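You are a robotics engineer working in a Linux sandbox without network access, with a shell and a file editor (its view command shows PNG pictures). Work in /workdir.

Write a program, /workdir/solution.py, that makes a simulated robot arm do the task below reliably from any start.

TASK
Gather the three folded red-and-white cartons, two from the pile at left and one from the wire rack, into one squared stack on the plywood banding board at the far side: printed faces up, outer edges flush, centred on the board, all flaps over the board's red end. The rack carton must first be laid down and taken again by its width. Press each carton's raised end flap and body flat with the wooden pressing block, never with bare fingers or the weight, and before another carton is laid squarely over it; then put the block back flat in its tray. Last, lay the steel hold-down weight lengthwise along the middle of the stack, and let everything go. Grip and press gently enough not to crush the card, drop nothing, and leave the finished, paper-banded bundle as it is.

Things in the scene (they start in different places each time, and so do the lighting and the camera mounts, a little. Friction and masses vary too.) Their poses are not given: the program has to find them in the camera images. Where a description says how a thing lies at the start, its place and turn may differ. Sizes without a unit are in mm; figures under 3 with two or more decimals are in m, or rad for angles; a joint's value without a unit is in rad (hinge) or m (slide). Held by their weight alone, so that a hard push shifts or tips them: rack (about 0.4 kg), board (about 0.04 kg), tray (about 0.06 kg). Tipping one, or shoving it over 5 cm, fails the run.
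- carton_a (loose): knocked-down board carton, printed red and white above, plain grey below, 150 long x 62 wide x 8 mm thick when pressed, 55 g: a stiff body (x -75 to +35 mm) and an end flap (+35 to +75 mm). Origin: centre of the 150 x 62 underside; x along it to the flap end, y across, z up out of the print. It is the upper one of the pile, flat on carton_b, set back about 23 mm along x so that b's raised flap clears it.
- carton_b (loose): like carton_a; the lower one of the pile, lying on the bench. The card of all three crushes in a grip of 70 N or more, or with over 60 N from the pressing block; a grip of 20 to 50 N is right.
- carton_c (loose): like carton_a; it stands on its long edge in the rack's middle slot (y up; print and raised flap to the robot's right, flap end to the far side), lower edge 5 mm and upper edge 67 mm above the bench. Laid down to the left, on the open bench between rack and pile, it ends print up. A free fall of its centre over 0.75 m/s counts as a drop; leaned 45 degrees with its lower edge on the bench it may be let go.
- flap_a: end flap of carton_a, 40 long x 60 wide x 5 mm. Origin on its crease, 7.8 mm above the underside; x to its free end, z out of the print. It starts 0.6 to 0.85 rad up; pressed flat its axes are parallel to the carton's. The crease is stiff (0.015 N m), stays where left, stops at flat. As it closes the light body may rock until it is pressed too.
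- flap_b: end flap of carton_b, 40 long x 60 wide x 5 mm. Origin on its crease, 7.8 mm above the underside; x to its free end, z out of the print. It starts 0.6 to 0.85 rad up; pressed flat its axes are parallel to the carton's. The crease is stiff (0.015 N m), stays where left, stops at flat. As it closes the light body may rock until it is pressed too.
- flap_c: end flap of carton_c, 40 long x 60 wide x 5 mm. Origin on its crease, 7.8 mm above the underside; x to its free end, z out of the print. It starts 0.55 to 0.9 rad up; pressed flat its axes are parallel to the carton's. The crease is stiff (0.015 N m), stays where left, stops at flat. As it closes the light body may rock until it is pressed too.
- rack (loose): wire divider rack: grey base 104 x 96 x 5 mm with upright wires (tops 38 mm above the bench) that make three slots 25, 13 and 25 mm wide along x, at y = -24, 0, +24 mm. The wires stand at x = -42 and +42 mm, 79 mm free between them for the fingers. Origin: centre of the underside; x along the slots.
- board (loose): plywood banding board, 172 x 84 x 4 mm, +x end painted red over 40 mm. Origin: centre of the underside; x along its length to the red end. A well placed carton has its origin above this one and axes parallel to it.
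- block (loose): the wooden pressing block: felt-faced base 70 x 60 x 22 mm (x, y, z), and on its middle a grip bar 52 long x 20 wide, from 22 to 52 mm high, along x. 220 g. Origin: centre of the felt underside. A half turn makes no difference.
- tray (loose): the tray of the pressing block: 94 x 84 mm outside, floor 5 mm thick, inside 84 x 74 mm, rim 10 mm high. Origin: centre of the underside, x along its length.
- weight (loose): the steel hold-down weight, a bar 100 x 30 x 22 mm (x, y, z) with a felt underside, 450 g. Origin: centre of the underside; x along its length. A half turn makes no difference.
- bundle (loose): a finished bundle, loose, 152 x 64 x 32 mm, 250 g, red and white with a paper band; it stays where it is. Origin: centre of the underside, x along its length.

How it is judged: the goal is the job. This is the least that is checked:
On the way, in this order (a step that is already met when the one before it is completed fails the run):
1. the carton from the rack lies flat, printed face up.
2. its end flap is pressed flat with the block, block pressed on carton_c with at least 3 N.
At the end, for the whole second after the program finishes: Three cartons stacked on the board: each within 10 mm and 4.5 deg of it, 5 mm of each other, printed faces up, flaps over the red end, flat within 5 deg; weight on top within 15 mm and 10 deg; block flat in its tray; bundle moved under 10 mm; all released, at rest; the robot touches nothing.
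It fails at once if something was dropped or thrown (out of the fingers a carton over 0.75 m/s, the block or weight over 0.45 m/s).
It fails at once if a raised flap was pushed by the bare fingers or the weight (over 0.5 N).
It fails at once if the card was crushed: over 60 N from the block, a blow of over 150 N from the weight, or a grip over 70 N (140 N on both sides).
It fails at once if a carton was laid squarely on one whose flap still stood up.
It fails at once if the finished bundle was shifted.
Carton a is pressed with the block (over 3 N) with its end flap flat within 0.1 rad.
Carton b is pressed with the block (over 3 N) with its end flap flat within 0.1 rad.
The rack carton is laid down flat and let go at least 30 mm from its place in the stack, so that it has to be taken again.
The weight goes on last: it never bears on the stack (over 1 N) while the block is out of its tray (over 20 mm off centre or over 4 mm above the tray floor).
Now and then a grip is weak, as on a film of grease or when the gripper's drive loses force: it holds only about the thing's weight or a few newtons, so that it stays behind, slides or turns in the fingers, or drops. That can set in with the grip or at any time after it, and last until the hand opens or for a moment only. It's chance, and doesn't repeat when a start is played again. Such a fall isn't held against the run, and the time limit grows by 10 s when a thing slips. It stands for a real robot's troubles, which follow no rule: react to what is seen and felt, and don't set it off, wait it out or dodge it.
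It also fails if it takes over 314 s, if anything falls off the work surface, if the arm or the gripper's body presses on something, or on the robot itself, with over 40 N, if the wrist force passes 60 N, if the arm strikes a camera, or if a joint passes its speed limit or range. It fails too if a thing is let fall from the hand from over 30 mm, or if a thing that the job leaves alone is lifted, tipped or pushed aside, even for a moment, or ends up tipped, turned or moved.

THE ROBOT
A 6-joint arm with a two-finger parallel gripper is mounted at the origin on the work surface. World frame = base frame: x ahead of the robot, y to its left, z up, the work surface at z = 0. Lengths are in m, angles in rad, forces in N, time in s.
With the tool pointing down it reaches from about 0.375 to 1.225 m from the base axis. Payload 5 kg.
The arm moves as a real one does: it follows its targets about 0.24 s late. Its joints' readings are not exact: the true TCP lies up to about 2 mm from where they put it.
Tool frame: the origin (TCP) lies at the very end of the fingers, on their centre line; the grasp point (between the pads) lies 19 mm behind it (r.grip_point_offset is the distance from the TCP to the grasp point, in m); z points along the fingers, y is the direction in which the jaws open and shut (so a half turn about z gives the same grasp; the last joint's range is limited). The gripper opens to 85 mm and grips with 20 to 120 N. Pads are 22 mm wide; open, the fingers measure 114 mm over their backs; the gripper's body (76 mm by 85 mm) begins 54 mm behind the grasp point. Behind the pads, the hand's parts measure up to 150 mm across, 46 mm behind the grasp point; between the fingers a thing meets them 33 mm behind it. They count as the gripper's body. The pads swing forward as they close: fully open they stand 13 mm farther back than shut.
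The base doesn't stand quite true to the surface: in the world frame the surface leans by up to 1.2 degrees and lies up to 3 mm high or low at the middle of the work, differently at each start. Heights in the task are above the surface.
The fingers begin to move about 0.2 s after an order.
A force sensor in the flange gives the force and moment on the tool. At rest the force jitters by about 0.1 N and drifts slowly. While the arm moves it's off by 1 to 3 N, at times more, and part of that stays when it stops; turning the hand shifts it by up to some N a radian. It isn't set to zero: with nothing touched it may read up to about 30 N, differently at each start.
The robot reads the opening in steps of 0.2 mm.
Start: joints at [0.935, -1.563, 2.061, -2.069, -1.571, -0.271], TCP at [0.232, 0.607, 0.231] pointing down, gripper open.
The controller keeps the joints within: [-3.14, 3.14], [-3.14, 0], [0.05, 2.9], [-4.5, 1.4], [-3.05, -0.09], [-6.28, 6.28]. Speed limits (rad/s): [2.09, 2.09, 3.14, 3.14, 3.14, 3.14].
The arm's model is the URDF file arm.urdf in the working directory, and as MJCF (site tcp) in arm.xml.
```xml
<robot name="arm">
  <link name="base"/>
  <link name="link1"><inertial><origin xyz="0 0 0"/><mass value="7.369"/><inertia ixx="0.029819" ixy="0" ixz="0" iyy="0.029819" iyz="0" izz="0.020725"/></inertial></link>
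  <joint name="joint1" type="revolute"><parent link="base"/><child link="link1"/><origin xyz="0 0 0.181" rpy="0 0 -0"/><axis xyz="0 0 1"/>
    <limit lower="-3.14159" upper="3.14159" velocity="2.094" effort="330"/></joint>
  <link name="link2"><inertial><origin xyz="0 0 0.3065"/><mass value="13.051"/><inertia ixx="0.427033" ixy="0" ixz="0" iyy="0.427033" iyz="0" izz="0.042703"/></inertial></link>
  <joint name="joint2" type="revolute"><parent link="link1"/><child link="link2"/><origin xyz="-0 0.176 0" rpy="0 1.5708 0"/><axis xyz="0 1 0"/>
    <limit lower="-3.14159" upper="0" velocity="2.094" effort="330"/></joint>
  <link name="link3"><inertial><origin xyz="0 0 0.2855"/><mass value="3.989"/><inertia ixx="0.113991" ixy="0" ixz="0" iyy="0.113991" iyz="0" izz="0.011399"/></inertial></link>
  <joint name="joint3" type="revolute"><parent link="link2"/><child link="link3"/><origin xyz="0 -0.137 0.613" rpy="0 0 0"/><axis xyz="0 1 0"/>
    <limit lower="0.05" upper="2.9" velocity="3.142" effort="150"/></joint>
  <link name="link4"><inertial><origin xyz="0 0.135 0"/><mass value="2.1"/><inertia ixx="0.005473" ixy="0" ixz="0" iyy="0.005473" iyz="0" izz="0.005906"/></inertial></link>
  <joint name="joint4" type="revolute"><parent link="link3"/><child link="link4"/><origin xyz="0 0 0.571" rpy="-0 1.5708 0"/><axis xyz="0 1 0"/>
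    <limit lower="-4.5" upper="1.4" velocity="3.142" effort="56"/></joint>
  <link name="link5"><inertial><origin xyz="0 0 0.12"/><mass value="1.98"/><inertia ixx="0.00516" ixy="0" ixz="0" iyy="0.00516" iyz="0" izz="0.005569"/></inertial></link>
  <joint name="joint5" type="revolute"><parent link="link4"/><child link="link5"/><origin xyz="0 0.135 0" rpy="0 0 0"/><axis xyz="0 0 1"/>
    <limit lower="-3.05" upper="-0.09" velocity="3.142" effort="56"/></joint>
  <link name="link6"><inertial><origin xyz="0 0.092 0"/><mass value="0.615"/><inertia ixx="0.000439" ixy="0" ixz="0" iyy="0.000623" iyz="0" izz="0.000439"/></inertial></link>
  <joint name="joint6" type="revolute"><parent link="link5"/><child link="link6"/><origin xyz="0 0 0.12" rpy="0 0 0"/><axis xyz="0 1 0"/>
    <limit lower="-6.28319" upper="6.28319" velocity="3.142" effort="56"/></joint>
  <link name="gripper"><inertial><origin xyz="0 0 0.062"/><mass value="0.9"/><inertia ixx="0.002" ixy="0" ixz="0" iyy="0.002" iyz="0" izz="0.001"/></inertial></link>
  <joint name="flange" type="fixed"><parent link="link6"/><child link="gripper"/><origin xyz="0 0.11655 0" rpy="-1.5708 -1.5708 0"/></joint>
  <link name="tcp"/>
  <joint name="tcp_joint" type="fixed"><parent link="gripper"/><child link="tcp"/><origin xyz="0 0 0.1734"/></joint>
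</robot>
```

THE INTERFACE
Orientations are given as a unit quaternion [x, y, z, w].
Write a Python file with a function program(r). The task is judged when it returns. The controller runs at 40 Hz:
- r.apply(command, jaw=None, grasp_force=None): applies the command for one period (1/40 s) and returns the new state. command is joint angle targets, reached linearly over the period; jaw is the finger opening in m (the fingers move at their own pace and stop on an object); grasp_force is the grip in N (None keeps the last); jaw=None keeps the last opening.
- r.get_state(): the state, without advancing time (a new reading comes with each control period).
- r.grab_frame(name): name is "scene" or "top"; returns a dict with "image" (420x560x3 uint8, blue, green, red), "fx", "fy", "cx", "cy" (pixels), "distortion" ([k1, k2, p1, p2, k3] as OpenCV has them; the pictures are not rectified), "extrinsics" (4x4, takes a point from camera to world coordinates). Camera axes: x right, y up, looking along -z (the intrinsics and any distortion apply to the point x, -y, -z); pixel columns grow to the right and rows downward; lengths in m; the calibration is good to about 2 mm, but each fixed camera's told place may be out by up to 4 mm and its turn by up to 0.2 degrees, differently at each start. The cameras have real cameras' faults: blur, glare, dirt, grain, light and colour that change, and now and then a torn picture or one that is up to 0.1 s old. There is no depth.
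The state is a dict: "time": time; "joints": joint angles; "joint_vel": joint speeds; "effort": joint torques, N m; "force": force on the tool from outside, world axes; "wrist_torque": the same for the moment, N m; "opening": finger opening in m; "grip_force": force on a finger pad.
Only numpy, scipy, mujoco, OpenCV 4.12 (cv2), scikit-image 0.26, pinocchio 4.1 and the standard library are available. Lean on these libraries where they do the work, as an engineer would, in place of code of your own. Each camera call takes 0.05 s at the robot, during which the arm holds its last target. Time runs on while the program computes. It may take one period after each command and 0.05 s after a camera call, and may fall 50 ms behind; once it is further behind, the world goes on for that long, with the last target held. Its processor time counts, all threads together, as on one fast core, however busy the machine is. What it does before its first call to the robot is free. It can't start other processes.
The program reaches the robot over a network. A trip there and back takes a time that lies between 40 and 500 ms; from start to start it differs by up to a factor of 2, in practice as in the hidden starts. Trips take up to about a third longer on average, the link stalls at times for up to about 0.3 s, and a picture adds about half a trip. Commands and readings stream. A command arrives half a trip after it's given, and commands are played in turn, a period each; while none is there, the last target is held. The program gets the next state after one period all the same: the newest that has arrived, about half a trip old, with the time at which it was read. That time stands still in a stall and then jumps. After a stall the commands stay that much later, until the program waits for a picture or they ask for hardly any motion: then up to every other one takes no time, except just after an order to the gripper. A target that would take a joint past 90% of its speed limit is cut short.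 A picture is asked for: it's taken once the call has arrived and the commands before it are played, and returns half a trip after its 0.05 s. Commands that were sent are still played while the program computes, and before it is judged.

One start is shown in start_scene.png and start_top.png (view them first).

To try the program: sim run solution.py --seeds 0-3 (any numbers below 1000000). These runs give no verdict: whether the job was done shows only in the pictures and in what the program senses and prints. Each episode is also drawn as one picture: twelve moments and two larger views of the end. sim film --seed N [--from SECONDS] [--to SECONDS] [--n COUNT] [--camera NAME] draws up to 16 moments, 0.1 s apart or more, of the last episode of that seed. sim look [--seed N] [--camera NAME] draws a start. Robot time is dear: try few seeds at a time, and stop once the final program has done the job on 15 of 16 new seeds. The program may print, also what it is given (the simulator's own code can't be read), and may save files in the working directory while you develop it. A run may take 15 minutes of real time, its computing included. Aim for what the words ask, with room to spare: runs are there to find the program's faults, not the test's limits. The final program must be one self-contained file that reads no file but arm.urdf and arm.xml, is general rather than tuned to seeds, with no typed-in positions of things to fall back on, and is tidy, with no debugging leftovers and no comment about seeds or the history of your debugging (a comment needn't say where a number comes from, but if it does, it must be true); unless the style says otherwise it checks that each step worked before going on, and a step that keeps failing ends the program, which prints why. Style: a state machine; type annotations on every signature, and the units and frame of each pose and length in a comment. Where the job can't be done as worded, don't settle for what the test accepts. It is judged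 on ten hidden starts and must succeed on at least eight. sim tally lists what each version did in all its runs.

View /workdir/start_scene.png

View /workdir/start_top.png

```bash
cd /workdir; ls -la; cat arm.xml; sim --help; sim run --help; sim look --help; sim film --help; nproc; python -V
```

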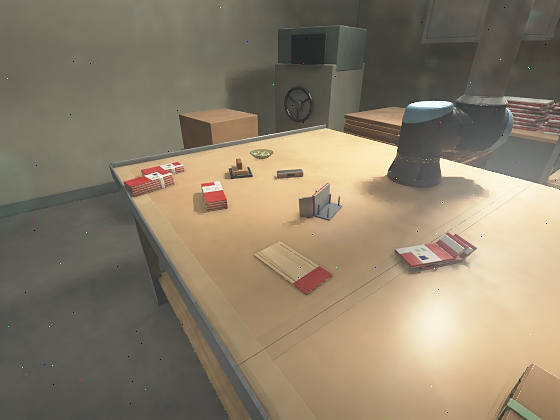

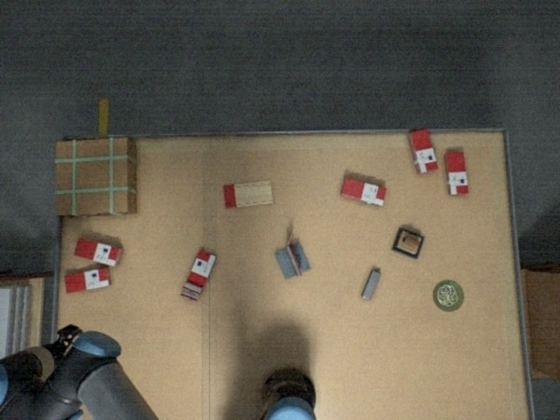

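```text
total 552
drwxr-xr-x  3 agent agent   4096 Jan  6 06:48 .
drwxr-xr-x 23 root  root    4096 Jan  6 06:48 ..
-rw-r--r--  1 agent agent   2861 Jan  1  1970 arm.urdf
-rw-r--r--  1 agent agent   1916 Jan  1  1970 arm.xml
drwxr-xr-x  2 agent agent   4096 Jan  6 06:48 pics
-rw-r--r--  1 agent agent 219809 Jan  1  1970 start_scene.png
-rw-r--r--  1 agent agent 320539 Jan  1  1970 start_top.png
<mujoco model="arm">
  <compiler angle="radian" eulerseq="XYZ"/>
  <worldbody>
    <body name="link1" pos="0 0 0.181" euler="0 0 -0">
      <joint name="joint1" axis="0 0 1" range="-3.14159 3.14159" armature="7.38"/>
      <inertial pos="0 0 0" mass="7.369" fullinertia="0.029819 0.029819 0.020725 0 0 0"/>
      <body name="link2" pos="-0 0.176 0" euler="0 1.5708 0">
        <joint name="joint2" axis="0 1 0" range="-3.14159 0" armature="7.38"/>
        <inertial pos="0 0 0.3065" mass="13.051" fullinertia="0.427033 0.427033 0.042703 0 0 0"/>
        <body name="link3" pos="0 -0.137 0.613" euler="0 0 0">
          <joint name="joint3" axis="0 1 0" range="0.05 2.9" armature="2.77"/>
          <inertial pos="0 0 0.2855" mass="3.989" fullinertia="0.113991 0.113991 0.011399 0 0 0"/>
          <body name="link4" pos="0 0 0.571" euler="-0 1.5708 0">
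            <joint name="joint4" axis="0 1 0" range="-4.5 1.4" armature="0.847"/>
            <inertial pos="0 0.135 0" mass="2.1" fullinertia="0.005473 0.005473 0.005906 0 0 0"/>
            <body name="link5" pos="0 0.135 0" euler="0 0 0">
              <joint name="joint5" axis="0 0 1" range="-3.05 -0.09" armature="0.839"/>
              <inertial pos="0 0 0.12" mass="1.98" fullinertia="0.00516 0.00516 0.005569 0 0 0"/>
              <body name="link6" pos="0 0 0.12" euler="0 0 0">
                <joint name="joint6" axis="0 1 0" range="-6.28319 6.28319" armature="0.833"/>
                <inertial pos="0 0.092 0" mass="0.615" fullinertia="0.000439 0.000623 0.000439 0 0 0"/>
                <body name="gripper" pos="0 0.11655 0" euler="-1.5708 -1.5708 0">
                  <inertial pos="0 0 0.062" mass="0.9" diaginertia="0.002 0.002 0.001"/>
                  <site name="tcp" pos="0 0 0.1734"/>
                </body>
              </body>
            </body>
          </body>
        </body>
      </body>
    </body>
  </worldbody>
</mujoco>usage: sim [-h] {run,look,film,tally} ...

positional arguments:
  {run,look,film,tally}

options:
  -h, --help            show this help message and exit
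usage: sim run [-h] [--seeds SEEDS] [--film] program

positional arguments:
  program

options:
  -h, --help     show this help message and exit
  --seeds SEEDS
  --film
usage: sim look [-h] [--seed SEED] [--camera CAMERA]

options:
  -h, --help       show this help message and exit
  --seed SEED
  --camera CAMERA
usage: sim film [-h] [--seed SEED] [--from START] [--to STOP] [--n N]
                [--camera CAMERA]

options:
  -h, --help       show this help message and exit
  --seed SEED
  --from START
  --to STOP
  --n N
  --camera CAMERA
4
Python 3.13.15
```

```bash
cd /workdir; for s in 0 1 2 3; do sim look --seed $s; done; ls -la pics; sim tally
```

```text
picture: /workdir/pics/look_1.png
picture: /workdir/pics/look_2.png
picture: /workdir/pics/look_3.png
picture: /workdir/pics/look_4.png
total 1176
drwxr-xr-x 2 agent agent   4096 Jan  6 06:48 .
drwxr-xr-x 3 agent agent   4096 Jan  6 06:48 ..
-rw-r--r-- 1 agent agent 482207 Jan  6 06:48 look_1.png
-rw-r--r-- 1 agent agent 257039 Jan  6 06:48 look_2.png
-rw-r--r-- 1 agent agent 225552 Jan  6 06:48 look_3.png
-rw-r--r-- 1 agent agent 223781 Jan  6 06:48 look_4.png
no runs yet
```

View /workdir/pics/look_1.png

View /workdir/pics/look_2.png

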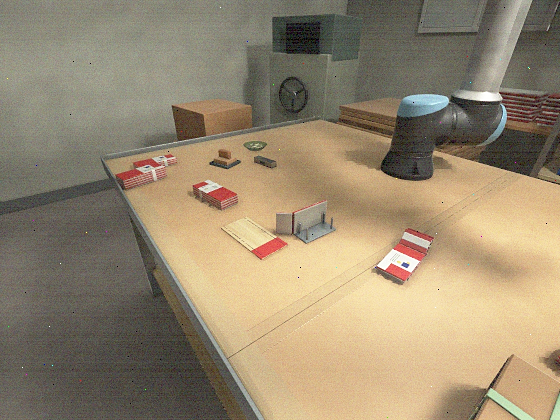

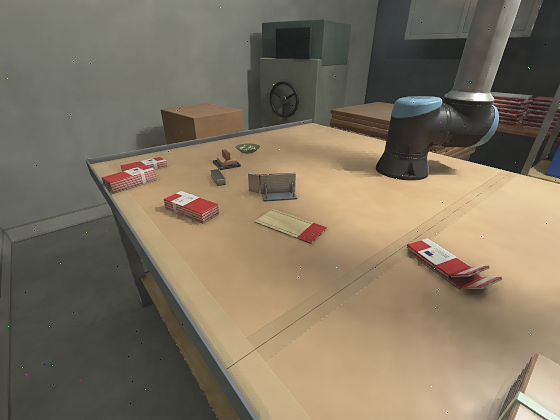

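```bash
cd /workdir; mkdir -p dev data; cat > dev/cap.py <<'E'
import pickle, time, os, numpy as np
def program(r):
    s=r.get_state(); print(s); print([a for a in dir(r) if not a.startswith('_')], r.grip_point_offset)
    out={'top':[], 'scene':[], 'state':s}
    for i in range(5):
        for c in ('top','scene'):
            out[c].append(r.grab_frame(c))
    print(r.get_state()['time'])
    for c in ('top','scene'):
        print({k:v for k,v in out[c][0].items() if k!='image'})
    pickle.dump(out,open('/workdir/data/cap_%d.pkl'%time.time_ns(),'wb'))
E
time sim run dev/cap.py --seeds 0-1; ls data pics
```

```text
seed 0: ran (7.1 s)
  peaks (forces smoothed over 0.04 s; joint_speed as a share of its limit): {'wrist_N': 0.03, 'joint_speed': 0.0}
  printed:
    {'time': 0.0, 'joints': array([ 0.93499831, -1.5633007 ,  2.06120303, -2.06879954, -1.57079947,
           -0.27100433]), 'joint_vel': array([ 8.41529464e-04, -4.59416850e-04, -1.59029998e-03, -4.21850032e-04,
           -1.21853466e-03, -3.36514186e-05]), 'effort': array([-1.04704759e-02, -4.29699509e+01, -4.12725089e+01, -4.11106363e+00,
           -1.35237399e-02,  5.31829853e-03]), 'force': array([  3.98650871,   7.33989648, -12.27377451]), 'wrist_torque': array([ 0.17832646, -0.23145375, -0.0800146 ]), 'grip_force': 0.0, 'opening': 0.085352}
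    ['Unreachable', 'apply', 'get_state', 'grab_frame', 'grip_point_offset'] 0.0187
    5.6333
    {'fx': 373.2633333333334, 'fy': 373.2633333333334, 'cx': 279.5, 'cy': 209.5, 'distortion': array([-0.05,  0.06,  0.  ,  0.  ,  0.  ]), 'extrinsics': array([[-0.00592055,  0.99387251, -0.11037382,  0.48399601],
           [-0.99993929, -0.00690992, -0.0085834 , -0.02075197],
           [-0.00929348,  0.1103163 ,  0.99385308,  1.30797186],
           [ 0.        ,  0.        ,  0.        ,  1.        ]])}
    {'fx': 286.9611111111111, 'fy': 286.9611111111111, 'cx': 279.5, 'cy': 209.5, 'distortion': array([-0.0058,  0.0002,  0.    ,  0.    ,  0.    ]), 'extrinsics': array([[-0.79837395, -0.29936539,  0.52247431,  1.01070101],
           [ 0.60198866, -0.41761376,  0.68059416,  0.5253423 ],
           [ 0.01444612,  0.85789225,  0.51362651,  0.43919504],
           [ 0.        ,  0.        ,  0.        ,  1.        ]])}
seed 1: ran (5.28 s)
  peaks (forces smoothed over 0.04 s; joint_speed as a share of its limit): {'wrist_N': 0.03, 'joint_speed': 0.0}
  printed:
    {'time': 0.0, 'joints': array([ 0.93500018, -1.56329888,  2.06120013, -2.06880137, -1.5707991 ,
           -0.27099922]), 'joint_vel': array([-0.00016229,  0.00024147, -0.00076395, -0.00030666,  0.00255105,
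            0.00106789]), 'effort': array([-9.06275518e-01, -4.15360796e+01, -4.16975403e+01, -4.14887085e+00,
           -1.05039752e-02,  1.24884877e-02]), 'force': array([ 1.00402371, -7.22704263, -3.17115642]), 'wrist_torque': array([-0.0743041 ,  0.03022627, -0.08527537]), 'grip_force': 0.0, 'opening': 0.085352}
    ['Unreachable', 'apply', 'get_state', 'grab_frame', 'grip_point_offset'] 0.0187
    3.8583
    {'fx': 373.2633333333334, 'fy': 373.2633333333334, 'cx': 279.5, 'cy': 209.5, 'distortion': array([-0.05,  0.06,  0.  ,  0.  ,  0.  ]), 'extrinsics': array([[-2.01548798e-02,  9.94537209e-01, -1.02418361e-01,
             4.90532794e-01],
           [-9.99796587e-01, -2.01258297e-02,  1.31708361e-03,
             5.08406315e-03],
           [-7.51365838e-04,  1.02424074e-01,  9.94740541e-01,
             1.33020466e+00],
           [ 0.00000000e+00,  0.00000000e+00,  0.00000000e+00,
             1.00000000e+00]])}
    {'fx': 286.9611111111111, 'fy': 286.9611111111111, 'cx': 279.5, 'cy': 209.5, 'distortion': array([-0.0058,  0.0002,  0.    ,  0.    ,  0.    ]), 'extrinsics': array([[-0.77701006, -0.28671176,  0.56040319,  1.01893089],
           [ 0.62920603, -0.38039679,  0.6777891 ,  0.50862806],
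           [ 0.01884547,  0.87925801,  0.4759729 ,  0.38704041],
           [ 0.        ,  0.        ,  0.        ,  1.        ]])}
2 run
data:
cap_1799218155923240674.pkl
cap_1799218157556033746.pkl

pics:
look_1.png
look_2.png
look_3.png
look_4.png

real	0m10.588s
user	0m0.023s
sys	0m0.016s
```

```bash
cd /workdir; sed -i '/print/d' dev/cap.py; sed -i 's/    s=r.get_state.*//; s/^    out={/    s=r.get_state()\n    out={/' dev/cap.py; cat dev/cap.py; sim run dev/cap.py --seeds 2-23 | grep -c ran; i=0; for f in $(ls data/cap_*); do mv $f data/s$i.pkl; i=$((i+1)); done; ls data
cat > dev/mont.py <<'E'
import pickle,cv2,numpy as np
ims=[]
for s in range(24):
    d=pickle.load(open(f'data/s{s}.pkl','rb'))
    im=np.median([f['image'] for f in d['top']],0).astype(np.uint8)
    im=im[90:370,40:520].copy(); cv2.putText(im,str(s),(5,20),0,.7,(0,255,255),2); ims.append(im)
for k in range(2):
    cv2.imwrite(f'pics/m{k}.png',np.vstack([np.hstack(ims[k*12+i*3:k*12+i*3+3]) for i in range(4)]))
E
python dev/mont.py
```

View /workdir/pics/m0.png

View /workdir/pics/m1.png

```text
import pickle, time, os, numpy as np
def program(r):
    s=r.get_state()
    out={'top':[], 'scene':[], 'state':s}
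    for i in range(5):
        for c in ('top','scene'):
            out[c].append(r.grab_frame(c))
    for c in ('top','scene'):
    pickle.dump(out,open('/workdir/data/cap_%d.pkl'%time.time_ns(),'wb'))
0
s0.pkl
s1.pkl
Traceback (most recent call last):
  File "/workdir/dev/mont.py", line 4, in <module>
    d=pickle.load(open(f'data/s{s}.pkl','rb'))
                  ~~~~^^^^^^^^^^^^^^^^^^^^^^^
FileNotFoundError: [Errno 2] No such file or directory: 'data/s2.pkl'
```

```text
The path /workdir/pics/m0.png does not exist. Please provide a valid path.
```

```text
The path /workdir/pics/m1.png does not exist. Please provide a valid path.
```

```bash
cd /workdir; cat > dev/cap.py <<'E'
import pickle, time
def program(r):
    out={'top':[], 'scene':[], 'state':r.get_state()}
    for i in range(4):
        for c in ('top','scene'):
            out[c].append(r.grab_frame(c))
    pickle.dump(out,open('/workdir/data/cap_%d.pkl'%time.time_ns(),'wb'))
E
sim tally; for s in $(seq 2 23); do sim run dev/cap.py --seeds $s | grep ran; mv data/cap_* data/s$s.pkl; done; python dev/mont.py
```

View /workdir/pics/m0.png

View /workdir/pics/m1.png

```text
version 1, dev/cap.py: 2 runs, on seeds 0-1; peak wrist force 0 N, highest fall 0 mm, largest shift of a thing to be left alone 0 mm
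version 2, dev/cap.py: 22 runs, on seeds 2-23; peak wrist force 0 N, highest fall 0 mm, largest shift of a thing to be left alone 0 mm
The program as it stands hasn't run.
seed 2: ran (4.47 s)
seed 3: ran (4.95 s)
seed 4: ran (5.44 s)
seed 5: ran (5.65 s)
seed 6: ran (4.75 s)
seed 7: ran (4.34 s)
seed 8: ran (4.82 s)
seed 9: ran (4.54 s)
seed 10: ran (4.83 s)
seed 11: ran (6.17 s)
seed 12: ran (4.38 s)
seed 13: ran (5.58 s)
seed 14: ran (4.62 s)
seed 15: ran (4.53 s)
seed 16: ran (5.44 s)
seed 17: ran (5.15 s)
seed 18: ran (6.3 s)
seed 19: ran (6.09 s)
seed 20: ran (6.24 s)
seed 21: ran (5.92 s)
seed 22: ran (5.87 s)
seed 23: ran (6.05 s)
```

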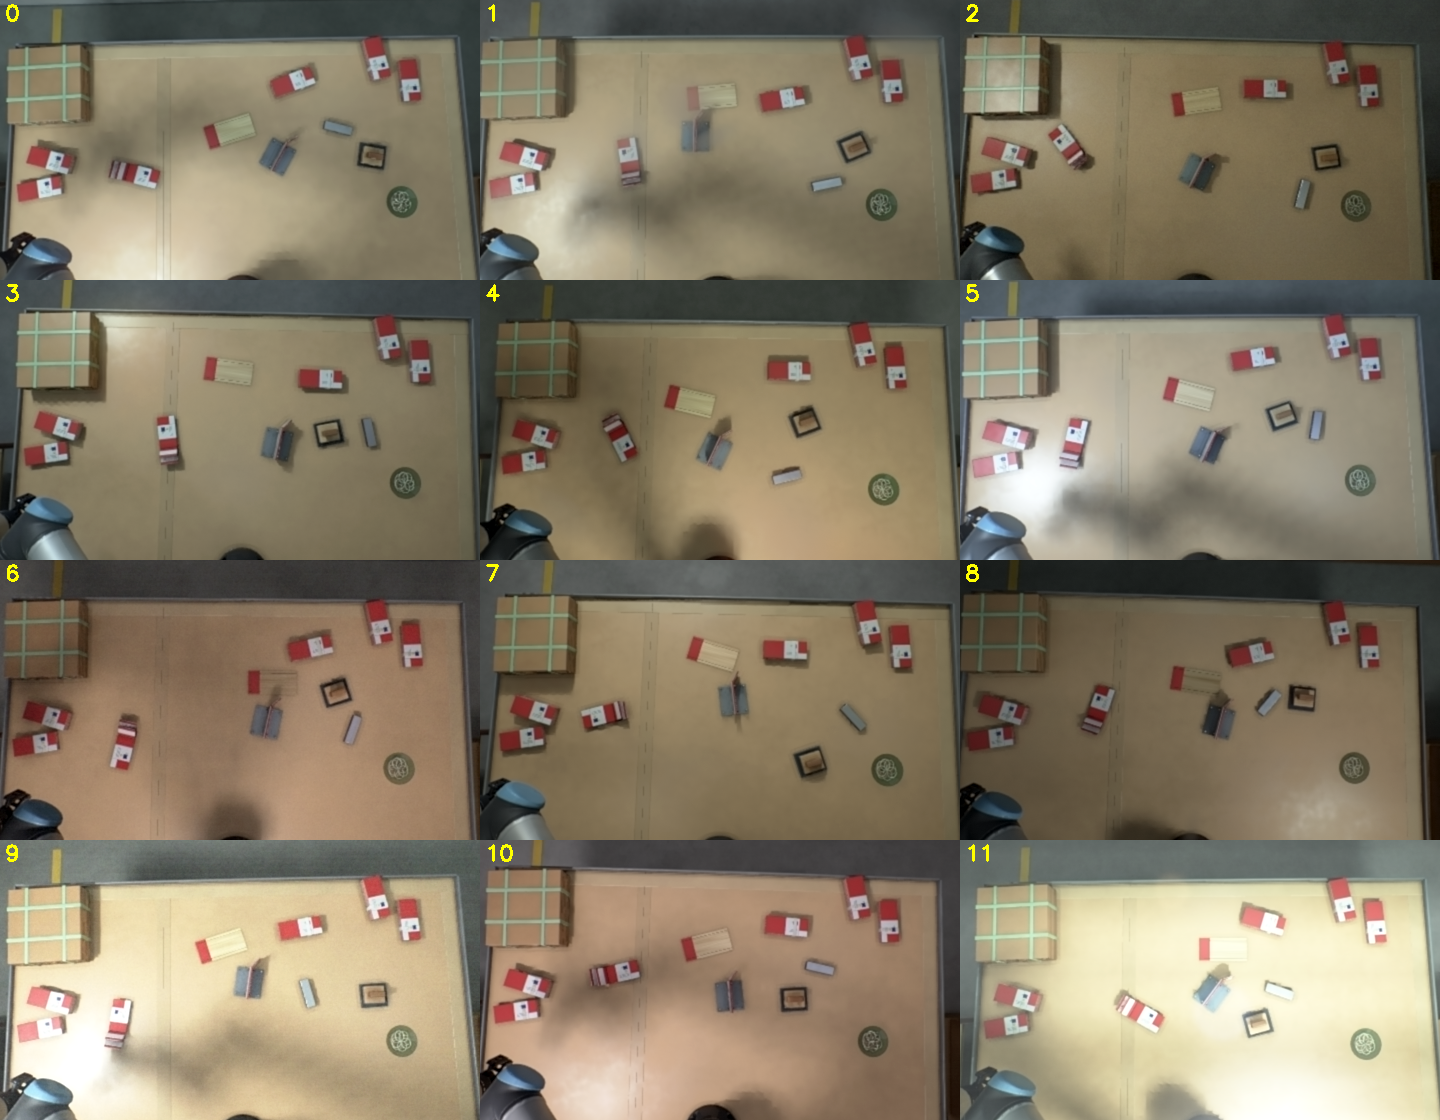

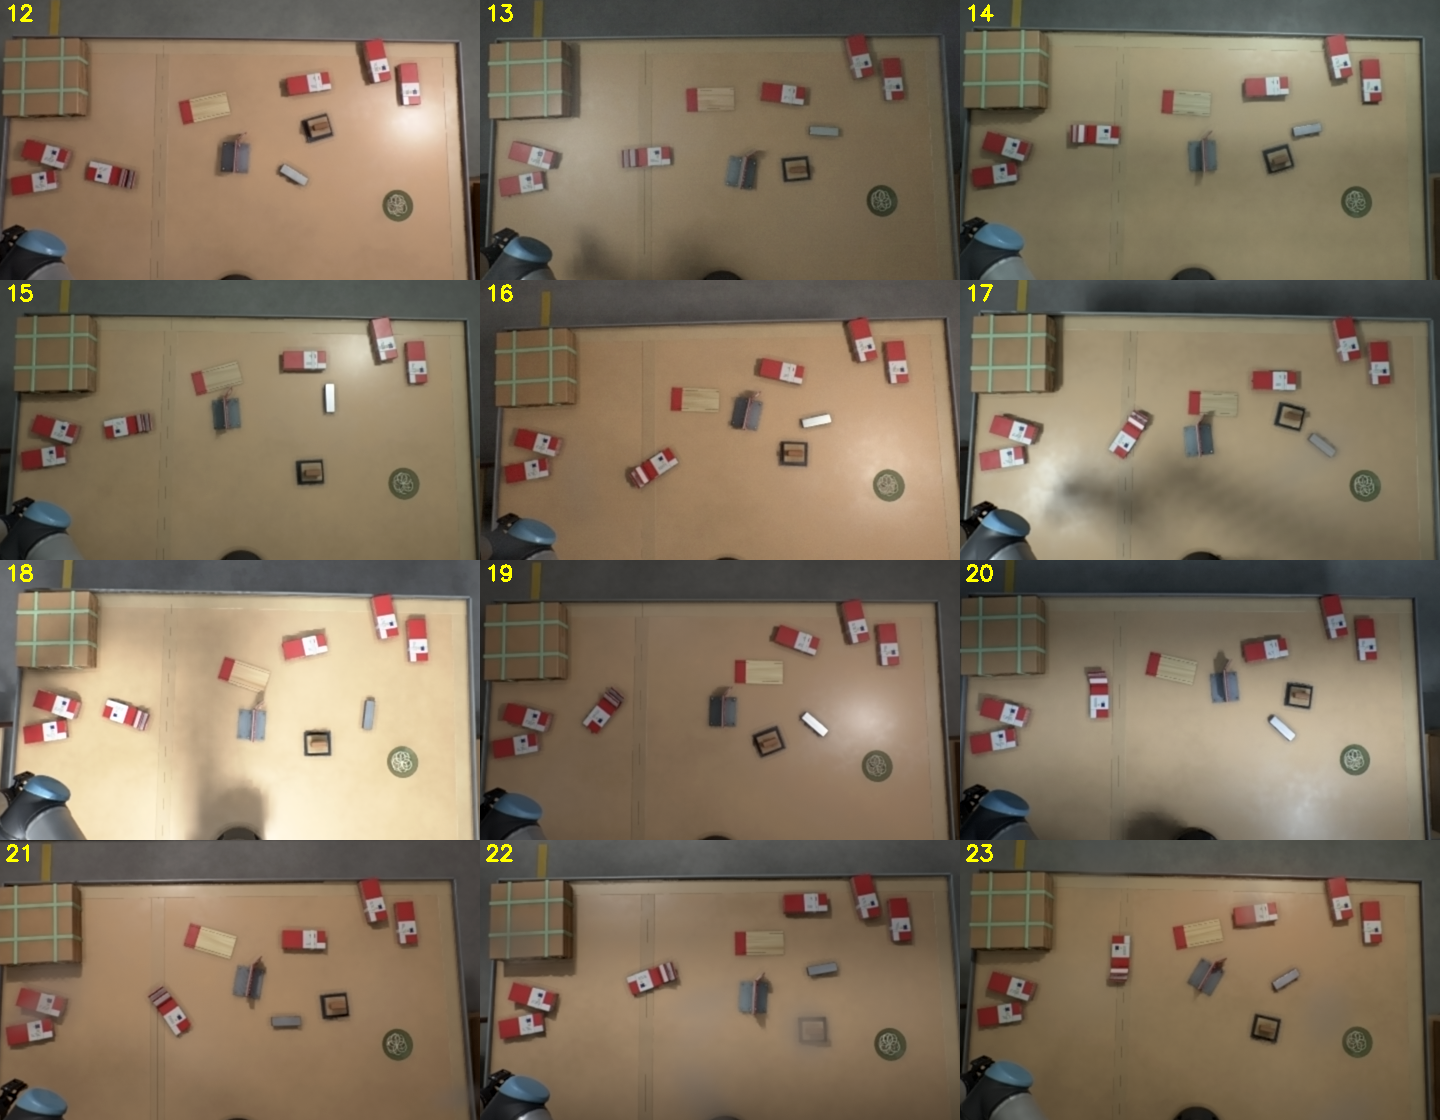

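```bash
cd /workdir; cat > dev/zoom.py <<'E'
import pickle,cv2,numpy as np,sys
s=int(sys.argv[1])
d=pickle.load(open(f'data/s{s}.pkl','rb'))
t=np.mean([f['image'] for f in d['top']],0).astype(np.uint8)[150:330,130:460]
c=np.mean([f['image'] for f in d['scene']],0).astype(np.uint8)[130:310,170:500]
cv2.imwrite(f'pics/z{s}.png',cv2.resize(np.vstack([t,c]),None,fx=4.5,fy=4.5,interpolation=cv2.INTER_CUBIC))
E
for s in 3 7 14; do python dev/zoom.py $s; done
```

View /workdir/pics/z3.png

View /workdir/pics/z14.png

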